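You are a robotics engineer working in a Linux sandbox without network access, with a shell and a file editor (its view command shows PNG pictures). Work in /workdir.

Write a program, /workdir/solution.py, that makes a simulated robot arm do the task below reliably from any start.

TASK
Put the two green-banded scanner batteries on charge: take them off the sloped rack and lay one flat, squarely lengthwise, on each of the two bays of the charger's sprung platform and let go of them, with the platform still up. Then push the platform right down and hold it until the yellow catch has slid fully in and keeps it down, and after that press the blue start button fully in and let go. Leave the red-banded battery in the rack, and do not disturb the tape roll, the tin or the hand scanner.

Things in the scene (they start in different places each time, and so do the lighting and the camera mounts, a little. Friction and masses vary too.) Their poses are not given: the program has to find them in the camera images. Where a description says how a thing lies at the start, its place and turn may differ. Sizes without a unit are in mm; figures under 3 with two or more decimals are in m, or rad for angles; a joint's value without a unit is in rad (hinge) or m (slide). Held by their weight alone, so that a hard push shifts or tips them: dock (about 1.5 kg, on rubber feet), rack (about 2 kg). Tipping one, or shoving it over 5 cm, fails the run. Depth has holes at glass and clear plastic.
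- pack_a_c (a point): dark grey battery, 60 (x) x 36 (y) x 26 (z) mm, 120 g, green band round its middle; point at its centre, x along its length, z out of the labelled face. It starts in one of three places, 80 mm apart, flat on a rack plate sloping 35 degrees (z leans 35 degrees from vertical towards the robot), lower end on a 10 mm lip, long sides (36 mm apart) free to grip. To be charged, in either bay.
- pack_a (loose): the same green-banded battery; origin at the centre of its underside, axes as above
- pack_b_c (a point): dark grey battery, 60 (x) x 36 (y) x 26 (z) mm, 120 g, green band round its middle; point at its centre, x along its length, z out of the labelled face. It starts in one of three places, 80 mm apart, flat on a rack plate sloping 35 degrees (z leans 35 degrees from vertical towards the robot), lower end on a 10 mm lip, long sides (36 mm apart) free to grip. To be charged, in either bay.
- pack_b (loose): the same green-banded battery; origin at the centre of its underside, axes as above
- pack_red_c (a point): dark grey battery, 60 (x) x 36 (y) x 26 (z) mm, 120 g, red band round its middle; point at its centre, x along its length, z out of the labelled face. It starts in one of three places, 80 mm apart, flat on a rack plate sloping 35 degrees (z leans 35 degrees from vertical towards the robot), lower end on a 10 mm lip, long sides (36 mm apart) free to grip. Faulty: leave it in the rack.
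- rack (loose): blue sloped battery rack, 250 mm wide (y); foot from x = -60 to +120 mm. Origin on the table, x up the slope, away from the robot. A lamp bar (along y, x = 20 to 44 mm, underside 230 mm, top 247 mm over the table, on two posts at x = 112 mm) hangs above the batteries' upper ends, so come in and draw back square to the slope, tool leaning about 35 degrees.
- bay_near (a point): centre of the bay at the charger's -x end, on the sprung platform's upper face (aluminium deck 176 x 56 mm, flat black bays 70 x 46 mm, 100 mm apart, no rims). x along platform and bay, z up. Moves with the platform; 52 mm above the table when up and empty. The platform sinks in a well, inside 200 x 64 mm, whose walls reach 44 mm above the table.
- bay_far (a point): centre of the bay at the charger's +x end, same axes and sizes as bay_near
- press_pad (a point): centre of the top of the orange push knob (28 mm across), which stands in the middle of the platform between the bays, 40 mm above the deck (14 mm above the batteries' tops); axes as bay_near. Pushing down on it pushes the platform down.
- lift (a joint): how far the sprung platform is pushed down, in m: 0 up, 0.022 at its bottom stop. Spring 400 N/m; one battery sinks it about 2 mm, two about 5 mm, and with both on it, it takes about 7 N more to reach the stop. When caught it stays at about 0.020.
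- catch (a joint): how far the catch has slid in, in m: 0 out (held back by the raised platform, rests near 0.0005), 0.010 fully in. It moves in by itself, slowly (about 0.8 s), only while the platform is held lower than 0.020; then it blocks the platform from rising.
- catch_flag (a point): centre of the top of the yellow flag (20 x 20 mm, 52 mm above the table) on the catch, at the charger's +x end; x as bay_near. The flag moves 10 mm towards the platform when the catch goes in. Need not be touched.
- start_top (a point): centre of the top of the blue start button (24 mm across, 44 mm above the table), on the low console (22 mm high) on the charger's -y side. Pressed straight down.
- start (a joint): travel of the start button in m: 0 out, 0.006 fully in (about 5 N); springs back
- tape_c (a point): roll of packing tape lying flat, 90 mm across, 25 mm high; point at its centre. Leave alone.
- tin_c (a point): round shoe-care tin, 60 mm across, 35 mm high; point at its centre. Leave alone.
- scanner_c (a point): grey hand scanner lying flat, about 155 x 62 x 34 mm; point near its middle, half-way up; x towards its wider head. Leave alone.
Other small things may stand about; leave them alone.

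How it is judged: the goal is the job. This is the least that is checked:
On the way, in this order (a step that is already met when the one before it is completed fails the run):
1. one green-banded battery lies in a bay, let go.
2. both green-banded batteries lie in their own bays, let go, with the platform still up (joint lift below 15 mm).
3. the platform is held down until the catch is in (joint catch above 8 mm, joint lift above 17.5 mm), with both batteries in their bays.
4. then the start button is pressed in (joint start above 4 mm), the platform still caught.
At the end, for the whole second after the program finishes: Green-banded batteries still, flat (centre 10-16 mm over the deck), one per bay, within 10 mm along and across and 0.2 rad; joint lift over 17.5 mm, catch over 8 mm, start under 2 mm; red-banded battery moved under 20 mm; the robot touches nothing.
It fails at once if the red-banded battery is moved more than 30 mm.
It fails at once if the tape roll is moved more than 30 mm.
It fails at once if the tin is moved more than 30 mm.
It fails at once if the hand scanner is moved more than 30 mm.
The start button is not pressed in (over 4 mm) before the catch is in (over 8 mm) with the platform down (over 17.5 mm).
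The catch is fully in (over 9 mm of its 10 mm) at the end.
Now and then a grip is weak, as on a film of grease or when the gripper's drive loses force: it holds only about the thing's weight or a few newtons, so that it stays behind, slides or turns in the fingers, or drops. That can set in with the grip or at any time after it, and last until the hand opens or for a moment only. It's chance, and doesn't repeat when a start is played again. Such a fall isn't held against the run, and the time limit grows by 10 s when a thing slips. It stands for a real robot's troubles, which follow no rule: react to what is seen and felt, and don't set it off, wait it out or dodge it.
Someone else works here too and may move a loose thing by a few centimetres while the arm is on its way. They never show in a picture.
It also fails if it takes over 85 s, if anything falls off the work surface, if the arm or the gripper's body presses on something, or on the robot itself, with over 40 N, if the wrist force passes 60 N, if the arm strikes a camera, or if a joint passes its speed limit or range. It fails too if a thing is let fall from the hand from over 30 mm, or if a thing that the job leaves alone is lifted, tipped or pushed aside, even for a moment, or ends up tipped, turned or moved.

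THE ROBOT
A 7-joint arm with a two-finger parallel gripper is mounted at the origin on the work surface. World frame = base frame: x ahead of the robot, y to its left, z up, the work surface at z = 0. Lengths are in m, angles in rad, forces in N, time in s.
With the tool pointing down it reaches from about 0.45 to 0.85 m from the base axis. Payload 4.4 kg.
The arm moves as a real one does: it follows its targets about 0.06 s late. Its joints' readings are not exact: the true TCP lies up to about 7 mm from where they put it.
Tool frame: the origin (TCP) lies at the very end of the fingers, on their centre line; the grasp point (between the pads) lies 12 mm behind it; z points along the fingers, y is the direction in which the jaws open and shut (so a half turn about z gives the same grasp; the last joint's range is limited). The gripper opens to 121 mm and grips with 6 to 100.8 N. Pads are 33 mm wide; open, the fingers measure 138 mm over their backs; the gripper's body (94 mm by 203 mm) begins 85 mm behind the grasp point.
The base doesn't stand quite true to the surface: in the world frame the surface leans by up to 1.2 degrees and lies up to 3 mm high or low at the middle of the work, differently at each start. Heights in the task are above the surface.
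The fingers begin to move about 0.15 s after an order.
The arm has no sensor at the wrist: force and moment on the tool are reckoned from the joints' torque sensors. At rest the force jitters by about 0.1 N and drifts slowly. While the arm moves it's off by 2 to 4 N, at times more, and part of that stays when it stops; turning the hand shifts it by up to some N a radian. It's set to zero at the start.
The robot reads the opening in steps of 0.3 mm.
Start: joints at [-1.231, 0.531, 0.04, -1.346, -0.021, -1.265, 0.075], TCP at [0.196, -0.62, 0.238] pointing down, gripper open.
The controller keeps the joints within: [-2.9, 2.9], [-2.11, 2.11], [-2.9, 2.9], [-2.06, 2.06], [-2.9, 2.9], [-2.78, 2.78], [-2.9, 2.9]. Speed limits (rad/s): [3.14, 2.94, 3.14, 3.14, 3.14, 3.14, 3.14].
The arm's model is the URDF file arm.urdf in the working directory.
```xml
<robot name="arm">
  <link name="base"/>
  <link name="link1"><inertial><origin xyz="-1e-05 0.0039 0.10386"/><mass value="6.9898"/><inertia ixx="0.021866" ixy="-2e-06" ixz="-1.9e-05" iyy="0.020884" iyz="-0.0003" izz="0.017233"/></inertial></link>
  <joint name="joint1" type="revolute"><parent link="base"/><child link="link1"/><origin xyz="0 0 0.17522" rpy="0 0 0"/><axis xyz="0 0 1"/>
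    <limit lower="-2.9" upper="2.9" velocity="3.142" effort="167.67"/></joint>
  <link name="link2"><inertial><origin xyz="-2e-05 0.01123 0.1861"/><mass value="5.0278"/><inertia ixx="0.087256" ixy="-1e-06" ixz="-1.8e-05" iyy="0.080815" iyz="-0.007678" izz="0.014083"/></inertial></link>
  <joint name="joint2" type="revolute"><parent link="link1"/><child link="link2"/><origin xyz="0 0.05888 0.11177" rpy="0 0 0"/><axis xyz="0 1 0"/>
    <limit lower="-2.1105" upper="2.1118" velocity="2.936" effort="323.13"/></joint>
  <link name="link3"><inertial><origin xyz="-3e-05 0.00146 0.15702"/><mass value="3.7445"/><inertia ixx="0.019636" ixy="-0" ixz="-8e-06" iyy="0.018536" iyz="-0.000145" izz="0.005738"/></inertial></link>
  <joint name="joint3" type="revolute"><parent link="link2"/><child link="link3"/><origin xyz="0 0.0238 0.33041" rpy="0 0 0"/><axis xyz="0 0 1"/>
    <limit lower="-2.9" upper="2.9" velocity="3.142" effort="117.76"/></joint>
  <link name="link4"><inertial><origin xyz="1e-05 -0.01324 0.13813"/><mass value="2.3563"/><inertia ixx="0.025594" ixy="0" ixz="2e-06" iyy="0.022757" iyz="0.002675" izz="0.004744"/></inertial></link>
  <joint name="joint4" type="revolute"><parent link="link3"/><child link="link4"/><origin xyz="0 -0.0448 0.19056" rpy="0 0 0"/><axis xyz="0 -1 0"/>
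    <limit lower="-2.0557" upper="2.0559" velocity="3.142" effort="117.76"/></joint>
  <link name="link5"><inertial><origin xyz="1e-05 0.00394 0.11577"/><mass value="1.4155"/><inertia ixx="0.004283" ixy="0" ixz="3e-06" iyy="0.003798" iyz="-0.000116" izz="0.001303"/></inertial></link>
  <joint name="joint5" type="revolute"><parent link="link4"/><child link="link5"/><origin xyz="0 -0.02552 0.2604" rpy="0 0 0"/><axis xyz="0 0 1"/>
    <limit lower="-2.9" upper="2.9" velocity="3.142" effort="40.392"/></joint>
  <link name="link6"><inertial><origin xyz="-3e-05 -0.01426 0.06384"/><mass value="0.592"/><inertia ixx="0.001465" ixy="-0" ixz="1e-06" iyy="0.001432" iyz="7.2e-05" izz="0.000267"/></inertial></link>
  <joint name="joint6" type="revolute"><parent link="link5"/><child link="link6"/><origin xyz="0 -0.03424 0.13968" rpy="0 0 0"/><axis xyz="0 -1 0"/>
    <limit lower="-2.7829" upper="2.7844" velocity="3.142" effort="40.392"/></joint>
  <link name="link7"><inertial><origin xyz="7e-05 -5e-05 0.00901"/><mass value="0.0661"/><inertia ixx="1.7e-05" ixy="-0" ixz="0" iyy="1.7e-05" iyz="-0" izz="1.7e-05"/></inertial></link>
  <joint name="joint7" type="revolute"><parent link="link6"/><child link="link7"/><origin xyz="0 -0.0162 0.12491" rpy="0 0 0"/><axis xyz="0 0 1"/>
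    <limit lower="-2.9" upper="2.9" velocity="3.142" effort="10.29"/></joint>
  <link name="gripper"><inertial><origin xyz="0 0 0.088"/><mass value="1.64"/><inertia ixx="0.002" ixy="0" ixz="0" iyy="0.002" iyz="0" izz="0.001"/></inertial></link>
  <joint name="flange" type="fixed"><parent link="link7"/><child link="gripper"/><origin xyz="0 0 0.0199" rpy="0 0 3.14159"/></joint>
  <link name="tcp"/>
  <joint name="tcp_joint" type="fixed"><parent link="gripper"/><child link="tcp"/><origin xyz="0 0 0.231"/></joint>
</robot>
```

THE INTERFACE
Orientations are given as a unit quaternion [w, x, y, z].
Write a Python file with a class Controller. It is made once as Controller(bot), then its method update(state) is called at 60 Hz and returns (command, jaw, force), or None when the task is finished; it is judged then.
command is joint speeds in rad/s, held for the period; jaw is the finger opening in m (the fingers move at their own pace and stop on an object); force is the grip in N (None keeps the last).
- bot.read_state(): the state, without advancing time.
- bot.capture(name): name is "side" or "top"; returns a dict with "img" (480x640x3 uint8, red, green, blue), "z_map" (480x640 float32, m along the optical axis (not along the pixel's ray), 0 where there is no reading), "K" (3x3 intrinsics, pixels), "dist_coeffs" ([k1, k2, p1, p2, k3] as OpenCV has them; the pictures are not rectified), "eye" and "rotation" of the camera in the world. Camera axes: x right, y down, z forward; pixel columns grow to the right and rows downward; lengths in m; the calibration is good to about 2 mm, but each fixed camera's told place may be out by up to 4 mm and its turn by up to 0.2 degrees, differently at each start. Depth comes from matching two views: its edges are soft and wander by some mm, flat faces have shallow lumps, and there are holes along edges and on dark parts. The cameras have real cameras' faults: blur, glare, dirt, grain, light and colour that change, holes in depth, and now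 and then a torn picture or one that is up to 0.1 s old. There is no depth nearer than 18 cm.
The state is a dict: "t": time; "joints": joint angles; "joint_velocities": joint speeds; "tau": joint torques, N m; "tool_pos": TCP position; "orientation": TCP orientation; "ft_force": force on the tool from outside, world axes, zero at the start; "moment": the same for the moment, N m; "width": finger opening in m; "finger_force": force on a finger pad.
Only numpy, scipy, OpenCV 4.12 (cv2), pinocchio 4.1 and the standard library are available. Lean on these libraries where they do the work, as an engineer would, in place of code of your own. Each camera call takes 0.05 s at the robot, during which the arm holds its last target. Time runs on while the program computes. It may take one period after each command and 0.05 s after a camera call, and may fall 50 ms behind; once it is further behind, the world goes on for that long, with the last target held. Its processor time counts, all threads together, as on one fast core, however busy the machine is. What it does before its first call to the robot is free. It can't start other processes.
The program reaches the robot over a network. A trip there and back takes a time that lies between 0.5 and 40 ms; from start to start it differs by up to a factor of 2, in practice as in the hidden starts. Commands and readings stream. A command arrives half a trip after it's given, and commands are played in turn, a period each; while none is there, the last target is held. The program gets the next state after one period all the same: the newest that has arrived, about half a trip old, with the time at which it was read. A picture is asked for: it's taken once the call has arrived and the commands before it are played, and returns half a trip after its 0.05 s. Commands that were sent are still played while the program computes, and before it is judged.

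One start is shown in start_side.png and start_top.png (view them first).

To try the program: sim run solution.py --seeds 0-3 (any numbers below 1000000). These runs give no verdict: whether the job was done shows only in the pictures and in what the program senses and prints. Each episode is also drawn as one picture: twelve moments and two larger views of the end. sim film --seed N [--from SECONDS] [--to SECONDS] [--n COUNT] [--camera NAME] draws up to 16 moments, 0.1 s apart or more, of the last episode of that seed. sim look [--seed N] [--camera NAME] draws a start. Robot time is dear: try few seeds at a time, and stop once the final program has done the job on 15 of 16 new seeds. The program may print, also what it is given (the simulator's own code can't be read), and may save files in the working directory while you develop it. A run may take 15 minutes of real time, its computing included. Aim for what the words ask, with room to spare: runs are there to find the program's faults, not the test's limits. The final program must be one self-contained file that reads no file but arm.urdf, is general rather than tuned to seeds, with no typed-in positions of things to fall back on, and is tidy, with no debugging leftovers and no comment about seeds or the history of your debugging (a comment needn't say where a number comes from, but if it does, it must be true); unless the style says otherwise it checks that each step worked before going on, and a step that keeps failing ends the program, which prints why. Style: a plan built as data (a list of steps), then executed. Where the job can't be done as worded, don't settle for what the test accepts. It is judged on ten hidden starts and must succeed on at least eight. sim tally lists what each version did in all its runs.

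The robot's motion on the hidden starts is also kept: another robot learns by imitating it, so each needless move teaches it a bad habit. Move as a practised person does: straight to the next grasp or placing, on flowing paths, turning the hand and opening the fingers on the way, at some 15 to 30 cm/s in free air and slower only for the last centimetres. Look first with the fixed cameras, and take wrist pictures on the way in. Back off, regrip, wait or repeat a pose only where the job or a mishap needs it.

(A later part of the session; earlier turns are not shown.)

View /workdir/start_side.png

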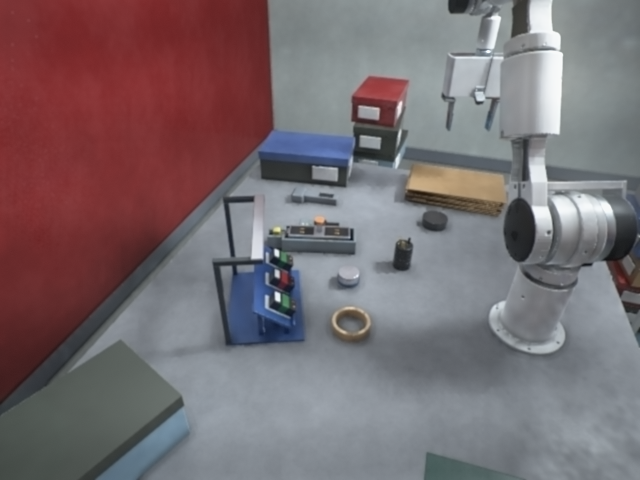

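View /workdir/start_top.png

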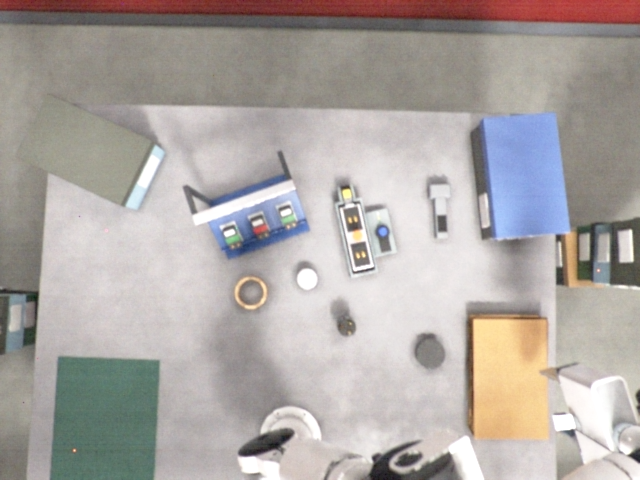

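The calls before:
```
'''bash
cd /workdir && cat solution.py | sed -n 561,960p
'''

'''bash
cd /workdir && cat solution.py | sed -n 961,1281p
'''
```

```text
    def brake(self):
        self.queue.clear()
        self.last = self.recent[-1]

    def command(self):
        self.recent.append(self.queue.popleft() if self.queue else self.recent[-1])
        previous, self.target = self.target, self.SMOOTHING @ np.array(self.recent)
        return (self.target - previous) / DT

    def ticks_left(self):
        moving = np.abs(np.array(self.recent) - self.last).max(axis=1) > 1e-9
        return len(self.queue) + (len(moving) if self.queue else int(moving.sum()))

    def forward(self, joints):
        pin.forwardKinematics(self.model, self.data, joints)
        return pin.updateFramePlacement(self.model, self.data, self.tcp).copy()

    def inverse(self, goal, joints):
        """Joints for a tool pose, upper arm and forearm rolled least; and the error left."""
        weight = np.array([1, 1, 1, 0.3, 0.3, 0.3])
        q = joints.copy()
        for _ in range(40):
            now = self.forward(q)
            error = weight * np.r_[goal.translation - now.translation,
                                   pin.log3(goal.rotation @ now.rotation.T)]
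            jacobian = weight[:, None] * pin.computeFrameJacobian(
                self.model, self.data, q, self.tcp, pin.LOCAL_WORLD_ALIGNED)
            hessian = jacobian.T @ jacobian + np.diag(self.POSTURE + 2e-5 + 0.05 * error @ error)
            gradient = jacobian.T @ error - self.POSTURE * q
            step = np.linalg.solve(hessian, gradient)
            blocked = (q + step < self.LOW) | (q + step > self.HIGH)
            if blocked.any():
                free = ~blocked
                step = np.clip(q + step, self.LOW, self.HIGH) - q
                rest = gradient - hessian[:, blocked] @ step[blocked]
                step[free] = np.linalg.solve(hessian[np.ix_(free, free)], rest[free])
            size = np.abs(step).max()
            q = np.clip(q + step * min(1, 0.25 / max(size, 1e-9)), self.LOW, self.HIGH)
            if size < 3e-4:
                break
        return q, np.linalg.norm(error)

    def line(self, goal, speed):
        start = self.forward(self.last)
        travel = goal.translation - start.translation
        turn = pin.log3(goal.rotation @ start.rotation.T)
        pieces = int(max(np.linalg.norm(travel) / 0.03, np.linalg.norm(turn) / 0.2)) + 1
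        for k in range(1, pieces + 1):
            share = k / pieces
            joints, _ = self.inverse(pose(pin.exp3(share * turn) @ start.rotation,
                                          start.translation + share * travel), self.last)
            duration = max(np.linalg.norm(travel) / pieces / speed,
                           np.abs(joints - self.last).max() / self.JOINT_SPEED)
            self.queue.extend(np.linspace(self.last, joints, max(round(duration / DT), 1) + 1)[1:])
            self.last = joints


def plan_swing(start, goal, obstacles, opening, carrying):
    """Waypoints of the straightest arc through free air that is in reach and clear of things."""
    shares = np.linspace(0, 1, 13)
    travel = goal.translation - start.translation
    # The turn about the vertical goes the way that the last joint's range allows.
    yaw = sum(sign * (twist(frame) + np.arctan2(frame.translation[1], frame.translation[0]))
              for sign, frame in ((1, goal), (-1, start)))
    tilt = pin.log3(pin.exp3(-yaw * Z) @ goal.rotation @ start.rotation.T)
    outward = unit((start.translation + travel / 2) * (1, 1, 0))
    bulge = 4 * shares * (1 - shares)
    berth = 0.012 * (obstacles[:, 2] > 0.18)   # extra room for the lamp bar

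    def clearance(frame):
        points = local(frame, obstacles)
        near = (np.abs(points[:, 0]) < 0.11) & (np.abs(points[:, 1]) < 0.15) & (points[:, 2] < 0.05)
        gaps = hand_distance(points[near], opening)
        if carrying:
            gaps = np.minimum(gaps, box_distance(points[near], (-0.035, -0.02, -0.03), (0.035, 0.02, 0.014)))
        return (gaps - berth[near]).min(initial=1.0)

    def reach(frame):
        return np.linalg.norm(world(frame, -WRIST_TO_TCP * Z) - SHOULDER)

    def tapered(middle, measure, slack):
        first, last = (min(measure(frame) - slack, middle) for frame in (start, goal))
        return np.interp(shares, (0, 0.3, 0.7, 1), (first, middle, middle, last))

    wanted_gap = tapered(0.025, clearance, 0.003)
    easy_reach = tapered(NEAREST_WRIST, reach, 0.005)
    scale = min(np.linalg.norm(travel) / 0.25, 1.0)
    options = sorted((0.1 * (rise + abs(bow) + 0.02 * (timing != 1)), rise, bow, timing)
                     for rise in (0.025, 0.05, 0.09)
                     for bow in (0, 0.025, -0.025, 0.05, -0.05, 0.09, -0.08, 0.13)
                     for timing in (1.0, 1.6, 0.6))
    best, least = None, np.inf
    for detour, rise, bow, timing in options:
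        if detour >= least:
            break
        path = [pose(pin.exp3(s ** timing * yaw * Z) @ pin.exp3(s ** timing * tilt) @ start.rotation,
                     start.translation + s * travel + b * scale * (rise * Z + bow * outward))
                for s, b in zip(shares, bulge)]
        reaches = np.array([reach(frame) for frame in path])
        cost = (detour + 0.25 * max((easy_reach - reaches).max(), 0)
                + 0.7 * max(easy_reach.min() - reaches.min(), 0))
        crowding = 0.0
        for frame, gap in zip(path[1:-1], wanted_gap[1:-1]):
            if cost + crowding >= least:
                break
            crowding = max(crowding, 2 * (gap - clearance(frame)))
        if cost + crowding < least:
            best, least = path[1:], cost + crowding
    return best


# ---------------------------------------------------------------------- grasps

@dataclass
class Grasp:
    tool: pin.SE3          # in the battery's frame
    normal: np.ndarray     # the way out, in the battery's frame
    width: float
    opening: float
    spot: pin.SE3 = None   # tool pose that lays the battery on the table, if it needs a new grip
    tight: bool = False    # little room around the fingers

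    def at(self, pack, back=0.0):
        return shifted(pack * self.tool, back * pack.rotation @ self.normal)


def grasp_options(pack, up, twist_now):
    """Yields (cost, grasp, roll). `roll` is None where the grasp serves to lay the battery in a
    bay; otherwise it says whether the battery must be rolled over when it is put down."""
    upward = up @ pack.rotation
    face = 2 if abs(upward[2]) > 0.68 else int(np.abs(upward).argmax())
    normal = np.eye(3)[face] * np.sign(upward[face])
    jaw_axes = {2: (1, 0), 1: (0,), 0: (1,)}[face]
    leans = (0, 5, 10, 15, 20, 30, -10, -20, -30) if face == 2 else (35, -35, 45, -45, 25, -25)
    for jaw, sign, lean in itertools.product(jaw_axes, (1, -1), np.radians(leans)):
        y = sign * np.eye(3)[jaw]
        z = pin.exp3(-lean * y) @ -normal
        rotation = np.column_stack([np.cross(y, z), y, z])
        turned = twist(pack * pose(rotation, np.zeros(3)))
        if abs(turned) > 2.2:
            continue
        height = max(TIP_CLEARANCE + PAD_HALF * abs(np.sin(lean)) - PACK_HALF[face], -0.012)
        direct = face == 2 and jaw == 1
        width, sideways = 2 * PACK_HALF[jaw], np.eye(3)[3 - face - jaw]
        cost = (abs(abs(lean) - (0 if face == 2 else 0.6)) + (0 if direct else 2)
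                + 0.1 * abs(turned) + 0.1 * abs(turned - twist_now))
        slides = (0, 0.007, -0.007, 0.014, -0.014) if face == 2 else (0, 0.006, -0.006)
        for slide, gap in itertools.product(slides, (0.015, 0.009, 0.005)):
            grasp = Grasp(pose(rotation, height * normal + slide * sideways), normal, width, width + 2 * gap)
            yield cost + 40 * abs(slide) + 40 * (0.015 - gap), grasp, None if direct else face != 2


def lowest_point(frame, half, up):
    return frame.translation @ up - np.abs(up @ frame.rotation) @ half


# ---------------------------------------------------------------------- the job

class Controller:
    def __init__(self, bot):
        self.arm = Arm()
        self.bot = bot
        self.state = None
        self.forces = deque(maxlen=3)
        self.jaw = None
        self.cameras = {}
        self.hand_offset = np.zeros(3)   # the hand as seen minus the hand as the joints have it
        self.dock = self.button = self.up = None
        self.latched = False
        self.ground = None               # the top camera's points, remembered behind the arm
        self.packs = []                  # poses of the batteries that are not in the hand
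        self.held = None                 # the grasp on the battery in the hand
        self.blocked = []                # tool poses on the way to which the hand met something
        self.job = self.execute(PLAN)

    def update(self, state):
        self.state = state
        self.forces.append(state["ft_force"])
        if self.arm.target is None:
            self.arm.target = np.array(state["joints"])
            self.arm.hold(self.arm.target)
            self.jaw = state["width"]
        if next(self.job, "over") == "over":
            return None
        return self.arm.command(), self.jaw, GRIP_FORCE

    def execute(self, plan):
        names = [step.name for step in plan]
        failures, index = Counter(), 0
        while index < len(plan):
            step = plan[index]
            try:
                yield from step.action(self, *step.arguments)
                index += 1
            except Setback as setback:
                print(f"{self.state['t']:.1f} s, {step.name}: {setback}")
                failures[step.name] += 1
                yield from self.arrive()
                if failures[step.name] >= MAX_TRIES:
                    print(f"Giving up: '{step.name}' failed {MAX_TRIES} times.")
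                    return
                index = names.index(setback.resume or step.name)
        print(f"Batteries on charge after {self.state['t']:.1f} s.")

    # ------------------------------------------------------------------ moving

    def tool(self):
        """Where the hand is now."""
        return shifted(self.arm.forward(self.state["joints"]), self.hand_offset)

    def path_end(self):
        return shifted(self.arm.forward(self.arm.last), self.hand_offset)

    def line(self, goal, speed):
        self.arm.line(shifted(goal, -self.hand_offset), speed)

    def swing(self, goal, carrying=False):
        """Queue a free-air move that slows down into `goal`."""
        path = plan_swing(self.path_end(), goal, self.obstacles(0.05), self.jaw_gap(), carrying)
        for frame in path[:-1]:
            self.line(frame, FREE_SPEED)
            yield
        last = self.path_end()
        remaining = np.linalg.norm(goal.translation - last.translation)
        if remaining > 0.03:
            self.line(pin.SE3.Interpolate(goal, last, 0.02 / remaining), FREE_SPEED)
        self.line(goal, NEAR_SPEED)

    def line_up(self, entry):
        """Queue a move to the start of a straight way in; a large correction is not cut short."""
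        off = distance(entry, self.path_end()) > 0.016
        self.line(entry, NEAR_SPEED)
        if off:
            yield from self.arrive(early=0.2)

    def jaw_gap(self):
        return self.held.width if self.held else self.jaw

    def arrive(self, until=None, early=0.0):
        """Let the queued motion play; returns True if `until` came true first."""
        while self.arm.ticks_left() * DT > early:
            if until and until():
                return True
            yield
        return False

    def wait(self, seconds, until=None):
        for _ in range(round(seconds / DT)):
            if until and until():
                return True
            yield
        return False

    def stop_dead(self):
        self.arm.hold(self.arm.target)

    def force(self):
        return np.mean(self.forces, axis=0)

    def bump_guard(self):
        start = self.force()
        return lambda: np.linalg.norm(self.force() - start) > BUMP_FORCE

    def pack_lost(self):
        return self.state["width"] < self.held.width - 0.006

    def strain(self, frames):
        """How contorted the arm is at the worst of these poses; None if one is out of reach."""
        strain = 0.0
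        for frame in frames:
            heading = np.arctan2(frame.translation[1], frame.translation[0])
            joints, error = self.arm.inverse(shifted(frame, -self.hand_offset),
                                             np.array([heading, 0.5, 0, -1.8, 0, -0.7, 0]))
            if error > 0.001:
                return None
            strain = max(strain, np.hypot(joints[2], joints[4]))
        return strain

    # ------------------------------------------------------------------ looking

    def view(self, name):
        shot = self.bot.capture(name)
        if name not in self.cameras:
            self.cameras[name] = Camera(shot)
        return View(self.cameras[name], shot)

    def look(self, from_above=False):
        """Take pictures at a standstill and locate the hand and the charger in them."""
        views = [self.view("top")] if from_above else []
        if not from_above:
            yield from self.wait(0.08)
        for _ in range(3):
            side = self.view("side")
            self.state = self.bot.read_state()
            offset = locate_hand(side, self.arm.forward(self.state["joints"]), self.hand_offset)
            if offset is not None:
                self.hand_offset = offset
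                break
            yield
        if from_above and distance(self.tool(), self.dock) > 0.18:
            self.dock = dock_from_above(views[0], self.dock) or self.dock
        else:
            self.dock = dock_from_side(side, self.dock, FLAG_X - self.latched * CATCH_TRAVEL) or self.dock
        if from_above:
            self.remember_ground(views[0])
        return views + [side]

    def remember_ground(self, top):
        usable = top.valid & ~top.behind_an_edge()
        if self.ground is None:
            self.ground = np.where((usable & (top.height < 0.27))[..., None], top.points, np.nan)
            return
        arm = (top.height > 0.135) & (top.depth > 0)
        tool = self.tool()
        window = top.camera.window(tool.translation, 0.12)
        arm[window] |= box_distance(local(tool, top.points[window]), (-0.025, -0.07, -0.2),
                                    (0.025, 0.07, 0.005)) < 0
        fresh = top.valid & (cv2.dilate(arm.astype(np.uint8), np.ones((7, 7), np.uint8)) == 0)
        self.ground[fresh] = np.where(usable[fresh, None], top.points[fresh], np.nan)

    def obstacles(self, lowest, stride=2):
        points = self.ground[::stride, ::stride].reshape(-1, 3)
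        charger = DOCK_SURFACE @ self.dock.rotation.T + self.dock.translation
        points = np.vstack([points[np.isfinite(points[:, 0])], charger])
        return points[self.cameras["top"].height(points) > lowest]

    def forget_pack(self, pack):
        self.packs = [other for other in self.packs if other is not pack]
        patch = self.ground[self.cameras["top"].window(pack.translation, 0.05)]
        patch[box_distance(local(pack, patch), -PACK_HALF, PACK_HALF) < 0.007] = np.nan

    def floor(self, point):
        """The lowest that a battery at this point can lie: on the deck or on the table."""
        x, y, z = np.abs(local(self.dock, point))
        if x > 0.075 or y > 0.03 or z < 0.035:
            return 0.0
        return DECK_HEIGHT - (PLATFORM_TRAVEL if self.latched else 2 * SAG_PER_PACK)

    def seen_to_be_gone(self, views, pack):
        matcher = PackMatcher(views, pack.translation, 0.0)
        (score,), (area,) = matcher.scores(pack.translation[None], pack.rotation[None])
        return area > 40 and score < 0.2 * area

    def update_packs(self, views):
        """Take over what is seen; returns the batteries that were not, whose old poses stay."""
        seen = find_packs(views, self.packs, self.floor)
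        for pack in self.packs:
            if len(seen) < 2 and all(distance(pack, new) > 0.03 for new in seen):
                matcher = PackMatcher(views, pack.translation, self.floor(pack.translation))
                match = matcher.refine_resting(pack)
                if match.quality > 0.35 and match.score > 40:
                    seen.append(match.frame)
        unseen = [old for old in self.packs if all(distance(old, new) > 0.03 for new in seen)]
        unseen.sort(key=lambda old: -min((distance(old, new) for new in seen), default=0))
        unseen = unseen[:2 - len(seen)]
        self.packs = seen + unseen
        return unseen

    # ------------------------------------------------------------------ bays

    def bay_pose(self, bay, outward=0.0):
        """A battery resting in a bay."""
        load = 1 + (self.pack_in(-bay, ROUGHLY) is not None)
        height = DECK_HEIGHT - load * SAG_PER_PACK + PACK_HALF[2]
        return self.dock * pose(np.eye(3), (bay * (BAY_X + outward), 0, height))

    def pack_in(self, bay, fit=SQUARELY):
        """The battery that lies flat in a bay, if any."""
        for pack in self.packs:
            x, y, z = local(self.dock, pack.translation)
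            relative = np.abs(self.dock.rotation.T @ pack.rotation)
            if (max(abs(x - bay * BAY_X), abs(y)) < fit.offset and 0.030 < z < 0.072
                    and relative[1, 0] < np.sin(fit.turn) and relative[2, 2] > 0.975):
                return pack
        return None

    def tool_at_bay(self, bay, in_hand, outward=0.0):
        """The tool pose that lays a battery in a bay; `in_hand` is the tool in the battery's frame."""
        half_turn = np.eye(3) if in_hand.rotation[0, 0] > 0 else np.diag([-1.0, -1.0, 1.0])
        return self.bay_pose(bay, outward) * pose(half_turn, np.zeros(3)) * in_hand

    def pack_for(self, bay):
        """The battery to fetch: one that is not yet seated, whichever is nearest the bay."""
        seated = self.pack_in(-bay, ROUGHLY)
        loose = [pack for pack in self.packs if pack is not seated]
        return min(loose, key=lambda pack: distance(pack, self.bay_pose(bay)))

    # ------------------------------------------------------------------ grasp planning

    def choose_grasp(self, pack, bay):
        """The squarest grasp that is clear of other things and leaves the arm at ease."""
        points = self.obstacles(0.007, stride=1)
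        points = points[np.linalg.norm(points - pack.translation, axis=1) < 0.28]
        points = local(pack, points)
        points = points[box_distance(points, -PACK_HALF, PACK_HALF) > 0.005]
        points = points[(np.linalg.norm(points, axis=1) < 0.08) | (np.arange(len(points)) % 5 == 0)]
        options = grasp_options(pack, self.up, twist(self.path_end()))
        best, best_roll, least, strains = None, None, 9.0, {}
        for cost, grasp, roll in sorted(options, key=lambda option: option[0]):
            if cost >= least:
```

```text
                break
            gaps = hand_distance(local(grasp.tool, points), grasp.opening, tip=-0.007)
            cost += 0.15 * max(np.clip(1 - gaps / 0.005, 0, 3).sum() - STRAY_POINTS, 0)
            cost += sum(distance(grasp.at(pack), frame) < 0.005 for frame in self.blocked)
            if cost >= least:
                continue
            key = grasp.tool.rotation.tobytes()
            if key not in strains:
                release = (self.tool_at_bay(bay, grasp.tool) if roll is None
                           else self.free_spot(pack, grasp, roll))
                strains[key] = (None if release is None else
                                self.strain([grasp.at(pack, STANDOFF), grasp.at(pack), release]))
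            if strains[key] is not None and cost + max(strains[key] - 0.55, 0) < least:
                best, least, best_roll = grasp, cost + max(strains[key] - 0.55, 0), roll
        if best is not None and best_roll is not None:
            best.spot = self.free_spot(pack, best, best_roll)
        if best is None or (best_roll is not None and best.spot is None):
            raise Setback("no clear grasp on the battery")
        others = points[box_distance(points, -PACK_HALF, PACK_HALF) > 0.011]
        gaps = hand_distance(local(best.tool, others), best.opening, tip=-0.013)
        best.tight = (gaps < 0.008).sum() > STRAY_POINTS
        return best

    def free_spot(self, pack, grasp, roll):
        """Tool pose that puts an awkward battery down on free table, broad face underneath."""
        tool = pack * grasp.tool
        jaw = tool.rotation[:, 1]
        level = axes(np.cross(jaw, -self.up), -self.up)
        lean = np.arcsin(np.clip(grasp.tool.rotation[:, 0] @ grasp.normal, -1, 1))
        rotation = level @ pin.exp3((-np.sign(lean) * 0.65 if roll else lean) * Y)
        grid = np.mgrid[-0.2:0.201:0.02, -0.2:0.201:0.02].reshape(2, -1).T
        spots = pack.translation[:2] + grid[np.argsort(np.linalg.norm(grid, axis=1))]
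        spots = spots[(np.abs(np.linalg.norm(spots, axis=1) - 0.62) < 0.11) & (spots[:, 0] > 0.4)]
        things = self.obstacles(0.012)
        things = things[box_distance(local(pack, things), -PACK_HALF, PACK_HALF) > 0.008]
        spots = spots[cKDTree(things[:, :2]).query(spots)[0] > 0.07]
        for spot in spots[:30]:
            frame = pose(rotation, (*spot, 0))
            bottom = min(lowest_point(frame * grasp.tool.inverse(), PACK_HALF, self.up),
                         lowest_point(frame, (PAD_HALF, grasp.opening / 2, 0), self.up) - 0.002)
            floor = self.dock.translation @ self.up
            frame = shifted(frame, (floor + 0.003 - bottom) * self.up)
            if hand_distance(local(frame, things), grasp.opening).min() > 0.02:
                return frame
        return None

    # ------------------------------------------------------------------ steps

    def survey(self):
        """Find the charger, its button and both batteries, and align the two cameras."""
        yield
        self.cameras.clear()
        top_shot, side = self.bot.capture("top"), self.view("side")
        camera = self.cameras["top"] = Camera(top_shot)
        self.up, self.dock = side.camera.up, dock_from_side(side)
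        from_above = None if self.dock is None else dock_from_above(View(camera, top_shot), self.dock)
        if from_above is None:
            raise Setback("the charger is not seen")
        mismatch = self.dock.translation - from_above.translation
        if np.linalg.norm(mismatch) > 0.022:
            raise Setback("the cameras disagree about the charger")
        camera.eye += mismatch
        top = View(camera, top_shot)
        self.button = find_button(top, shifted(from_above, mismatch))
        if self.button is None:
            self.button = find_button(side, self.dock)
        self.ground = None
        self.remember_ground(top)
        self.packs = find_packs([top, side], [], self.floor)
        if self.button is None or len(self.packs) < 2:
            raise Setback("the start button or a green-banded battery is not seen")

    def find_again(self):
        """After a mishap: look from here, and from out of the way if a battery stays hidden."""
        yield from self.arrive()
        yield from self.wait(0.3)
        self.update_packs((yield from self.look(from_above=True)))
        if len(self.packs) < 2:
            self.line(shifted(self.path_end(), 0.04 * Z), NEAR_SPEED)
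            aside = self.dock * pose(TOOL_DOWN, (0, -0.2, 0.19))
            yield from self.swing(aside)
            yield from self.arrive()
            self.update_packs((yield from self.look(from_above=True)))
        if len(self.packs) < 2:
            raise Setback("a battery is nowhere to be seen")

    def take(self, bay):
        """Pick up a battery for this bay and draw it back square to what it lay on."""
        if len(self.packs) < 2:
            yield from self.find_again()
        while self.pack_in(bay) is None and self.held is None:
            pack, grasp = yield from self.approach(bay)
            if pack is None:
                return
            yield from self.grip(pack, grasp)
            if grasp.spot is not None:
                yield from self.lay_on_table()

    def approach(self, bay):
        """Go to just short of the battery and look again, since it may have been moved."""
        pack = self.pack_for(bay)
        grasp = self.choose_grasp(pack, bay)
        self.jaw = grasp.opening
        yield from self.swing(grasp.at(pack, STANDOFF))
        yield from self.arrive()
        other_was_seated = self.pack_in(-bay, ROUGHLY) is not None
        for _ in range(2):
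            views = yield from self.look(from_above=True)
            if not any(old is pack for old in self.update_packs(views)):
                break
        else:
            if self.seen_to_be_gone(views, pack):
                self.forget_pack(pack)
                raise Setback("the battery is not where it was")
        if other_was_seated and self.pack_in(-bay, ROUGHLY) is None:
            raise Setback("the other battery does not lie square in its bay", TAKE[-bay])
        if self.pack_in(bay) is not None:
            return None, None
        now = min(self.packs, key=lambda new: distance(new, pack))
        if distance(now, pack) > 0.005 or angle_between(now.rotation, pack.rotation) > 0.15:
            grasp = self.choose_grasp(now, bay)
            self.jaw = grasp.opening
        if (distance(grasp.at(now, STANDOFF), self.path_end()) > 0.07
                or angle_between(grasp.at(now).rotation, self.path_end().rotation) > 0.6):
            raise Setback("the battery has been moved")
        return now, grasp

    def grip(self, pack, grasp):
        bumped = self.bump_guard()
        yield from self.line_up(grasp.at(pack, STANDOFF - 0.010))
        self.line(grasp.at(pack, 0.015), CREEP_SPEED if grasp.tight else NEAR_SPEED)
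        self.line(grasp.at(pack), CREEP_SPEED if grasp.tight else FINE_SPEED)
        if (yield from self.arrive(bumped, early=0.25)):
            self.stop_dead()
            self.blocked.append(grasp.at(pack))
            self.line(grasp.at(pack, STANDOFF), NEAR_SPEED)
            raise Setback("the hand met something on the way in")
        for _ in range(2):
            self.jaw = 0.0
            firm = yield from self.wait(0.8, lambda: self.state["finger_force"] > 0.7 * GRIP_FORCE)
            if firm:
                break
            print(f"{self.state['t']:.1f} s: the grip is weak, gripping again")
            self.jaw = grasp.width + 0.010
            yield from self.wait(0.35)
        if not firm or abs(self.state["width"] - grasp.width) > 0.004:
            yield from self.let_go(grasp.opening)
            self.line(grasp.at(pack, STANDOFF), NEAR_SPEED)
            raise Setback("the fingers did not close well on the battery")
        self.held = grasp
        self.forget_pack(pack)
        self.line(grasp.at(pack, STANDOFF), NEAR_SPEED)

    def let_go(self, opening):
        self.jaw = opening
        clear = min(opening - 0.003, self.state["width"] + 0.004)
        yield from self.wait(0.6, lambda: self.state["width"] > clear)

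    def carry(self, goal, resume=None):
        """Swing the held battery to `goal`; if it slips out, stop and start over."""
        lift_ends = self.state["t"] + len(self.arm.queue) * DT
        lifted = self.path_end()
        yield from self.swing(goal, carrying=True)
        if (yield from self.arrive(self.pack_lost)):
            self.arm.brake()
            if self.state["t"] < lift_ends:
                self.line(lifted, NEAR_SPEED)
            self.dropped(resume)

    def dropped(self, resume):
        self.jaw, self.held = self.held.opening, None
        raise Setback("the battery slipped out of the fingers", resume)

    def lay_on_table(self):
        """Put an awkwardly lying battery down flat, to be picked up afresh."""
        grasp = self.held
        above = shifted(grasp.spot, STANDOFF * self.up)
        yield from self.carry(above)
        yield from self.look()
        pushed = self.bump_guard()
        self.line(shifted(grasp.spot, 0.012 * self.up), NEAR_SPEED)
        self.line(grasp.spot, CREEP_SPEED)
        if (yield from self.arrive(pushed)):
            self.stop_dead()
        yield from self.let_go(grasp.width + 0.02)
        self.held = None
        self.line(above, NEAR_SPEED)
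        raise Setback("the battery lay awkwardly and was put down for a new grip")

    def lay(self, bay):
        """Carry the battery over its bay, look, set it down and let go."""
        if self.held is None:
            return
        in_hand = self.held.tool
        yield from self.carry(shifted(self.tool_at_bay(bay, in_hand, 0.006), HOVER * self.up), TAKE[bay])
        side, = yield from self.look()
        if self.pack_lost():
            self.dropped(TAKE[bay])
        in_hand = self.check_in_hand(side, in_hand)
        goal = self.tool_at_bay(bay, in_hand, 0.001)
        yield from self.line_up(shifted(self.tool_at_bay(bay, in_hand, 0.006), 0.047 * self.up))
        resting = self.force()[2]
        self.line(shifted(self.tool_at_bay(bay, in_hand, 0.002), 0.012 * self.up), NEAR_SPEED)
        self.line(goal, FINE_SPEED)
        if (yield from self.arrive(lambda: self.pack_lost() or self.force()[2] - resting > 7, 0.12)):
            self.stop_dead()
            if self.pack_lost() or distance(self.tool(), goal) > 0.012:
                self.line(shifted(goal, HOVER * self.up), NEAR_SPEED)
                if self.pack_lost():
                    self.dropped(TAKE[bay])
                raise Setback("the battery met something above the deck")
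        yield from self.let_go(self.held.opening)
        self.held = None
        self.packs.append(tidy_axes(goal * in_hand.inverse()))
        self.line(shifted(goal, 0.05 * self.up), 1.4 * NEAR_SPEED)

    def check_in_hand(self, side, in_hand):
        """The grip as it is seen. A battery that has turned is set down on its low edge."""
        tool = self.tool()
        expected = tool * in_hand.inverse()
        matcher = HeldMatcher(side, tool, self.held.width, world(self.dock, 0.085 * Z))
        slid = matcher.refine(expected, (0.006, 0.001, 0.004), np.zeros(3))
        turned = matcher.refine(slid.frame, (0.005, 0.001, 0.005), 0.35 * Y)
        if turned.score > max(slid.score, 5) + 10:
            print(f"{self.state['t']:.1f} s: the battery has turned in the fingers")
            along = local(expected, turned.frame.translation)[0]
            rise = lowest_point(turned.frame, PACK_HALF, self.up) - lowest_point(expected, PACK_HALF, self.up)
        elif slid.score > 5:
            along, _, rise = local(expected, slid.frame.translation) * (0.85, 1, 1)
        else:
            return in_hand
        return shifted(in_hand, -np.array([along, 0, rise if rise < -0.005 else 0]))

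    def over(self, point, height):
        """The tool pose with the fingertips `height` above a point in the charger's frame."""
        return self.dock * pose(TOOL_DOWN, point + height * Z)

    def push_home(self, point, travel, firm):
        """Push down on `point` with closed fingers until a hard stop, due after `travel`."""
        resting = self.force()
        self.line(self.over(point, 0.004), NEAR_SPEED)
        self.line(self.over(point, 0.004 - travel), 0.03)
        self.line(self.over(point, -travel - 0.007), 0.011)
        home = yield from self.arrive(lambda: self.state["ft_force"][2] - resting[2] > firm)
        self.stop_dead()
        depth = point[2] - local(self.dock, self.tool().translation)[2]
        if not home or abs(depth - travel) > 0.005:
            self.line(shifted(self.path_end(), (depth + 0.03) * self.up), NEAR_SPEED)
            yield from self.arrive()
            yield from self.look()
            raise Setback(f"no firm stop at the right depth (pushed {1000 * depth:.0f} mm)")

    def latch(self):
        """Check the batteries, hold the platform down until the catch is in, and feel that it stays."""
        knob = KNOB_HEIGHT * Z
        yield from self.arrive(early=0.45)
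        self.jaw = 0.0
        yield from self.swing(self.over(knob, 0.025))
        yield from self.arrive()
        for _ in range(2):
            views = yield from self.look()
            unseen = self.update_packs(views)
            wrong = [bay for bay in (FAR, NEAR) if self.pack_in(bay) is None]
            if not unseen and not wrong:
                break
        else:
            for pack in unseen:
                self.forget_pack(pack)
            raise Setback("a battery does not lie square in its bay", TAKE[FAR])
        flag_out = flag_position(views[0], self.dock) or FLAG_X
        sag = 2 * SAG_PER_PACK
        yield from self.push_home(knob - sag * Z, PLATFORM_TRAVEL - sag, firm=14)
        yield from self.wait(CATCH_TIME)
        for _ in range(8):
            flag = flag_position(self.view("side"), self.dock)
            yield from self.wait(0.15)
            if flag is not None and flag < flag_out - 0.75 * CATCH_TRAVEL:
                break
        self.line(shifted(self.path_end(), 0.008 * self.up), FINE_SPEED)
        self.line(self.over(knob, 0.005), NEAR_SPEED)
        clear = knob[2] - PLATFORM_TRAVEL + 0.008
        yield from self.arrive(lambda: local(self.dock, self.tool().translation)[2] > clear)
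        if self.state["finger_force"] > 0.8:
            raise Setback("the catch does not hold the platform")
        self.latched = True
        self.packs = [shifted(pack, (sag + 0.002 - PLATFORM_TRAVEL) * self.up) for pack in self.packs]

    def press_start(self):
        self.line(self.over(self.button, 0.045), FREE_SPEED * 0.7)
        self.line(self.over(self.button, 0.020), NEAR_SPEED)
        yield from self.arrive(early=0.4)
        yield from self.push_home(self.button, BUTTON_TRAVEL, firm=12)
        yield from self.wait(0.15)

    def withdraw(self):
        self.line(self.over(self.button, 0.010), NEAR_SPEED)
        self.line(self.over(self.button, 0.090), FREE_SPEED * 0.7)
        yield from self.arrive()

    def confirm(self):
        side, = yield from self.look()
        self.update_packs([side])
        if (flag_position(side, self.dock) or FLAG_X) > FLAG_X - 0.5 * CATCH_TRAVEL:
            raise Setback("the catch is not seen to be in")
        if self.pack_in(FAR, ACCEPTABLY) is None or self.pack_in(NEAR, ACCEPTABLY) is None:
            raise Setback("a battery has left its bay")


Step = namedtuple("Step", "name action arguments", defaults=[()])
TAKE = {FAR: "take a battery for the far bay", NEAR: "take a battery for the near bay"}
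PLAN = [
    Step("survey the table", Controller.survey),
    Step(TAKE[FAR], Controller.take, (FAR,)),
    Step("lay it in the far bay", Controller.lay, (FAR,)),
    Step(TAKE[NEAR], Controller.take, (NEAR,)),
    Step("lay it in the near bay", Controller.lay, (NEAR,)),
    Step("latch the platform", Controller.latch),
    Step("press start", Controller.press_start),
    Step("withdraw", Controller.withdraw),
    Step("confirm the result", Controller.confirm),
]
```

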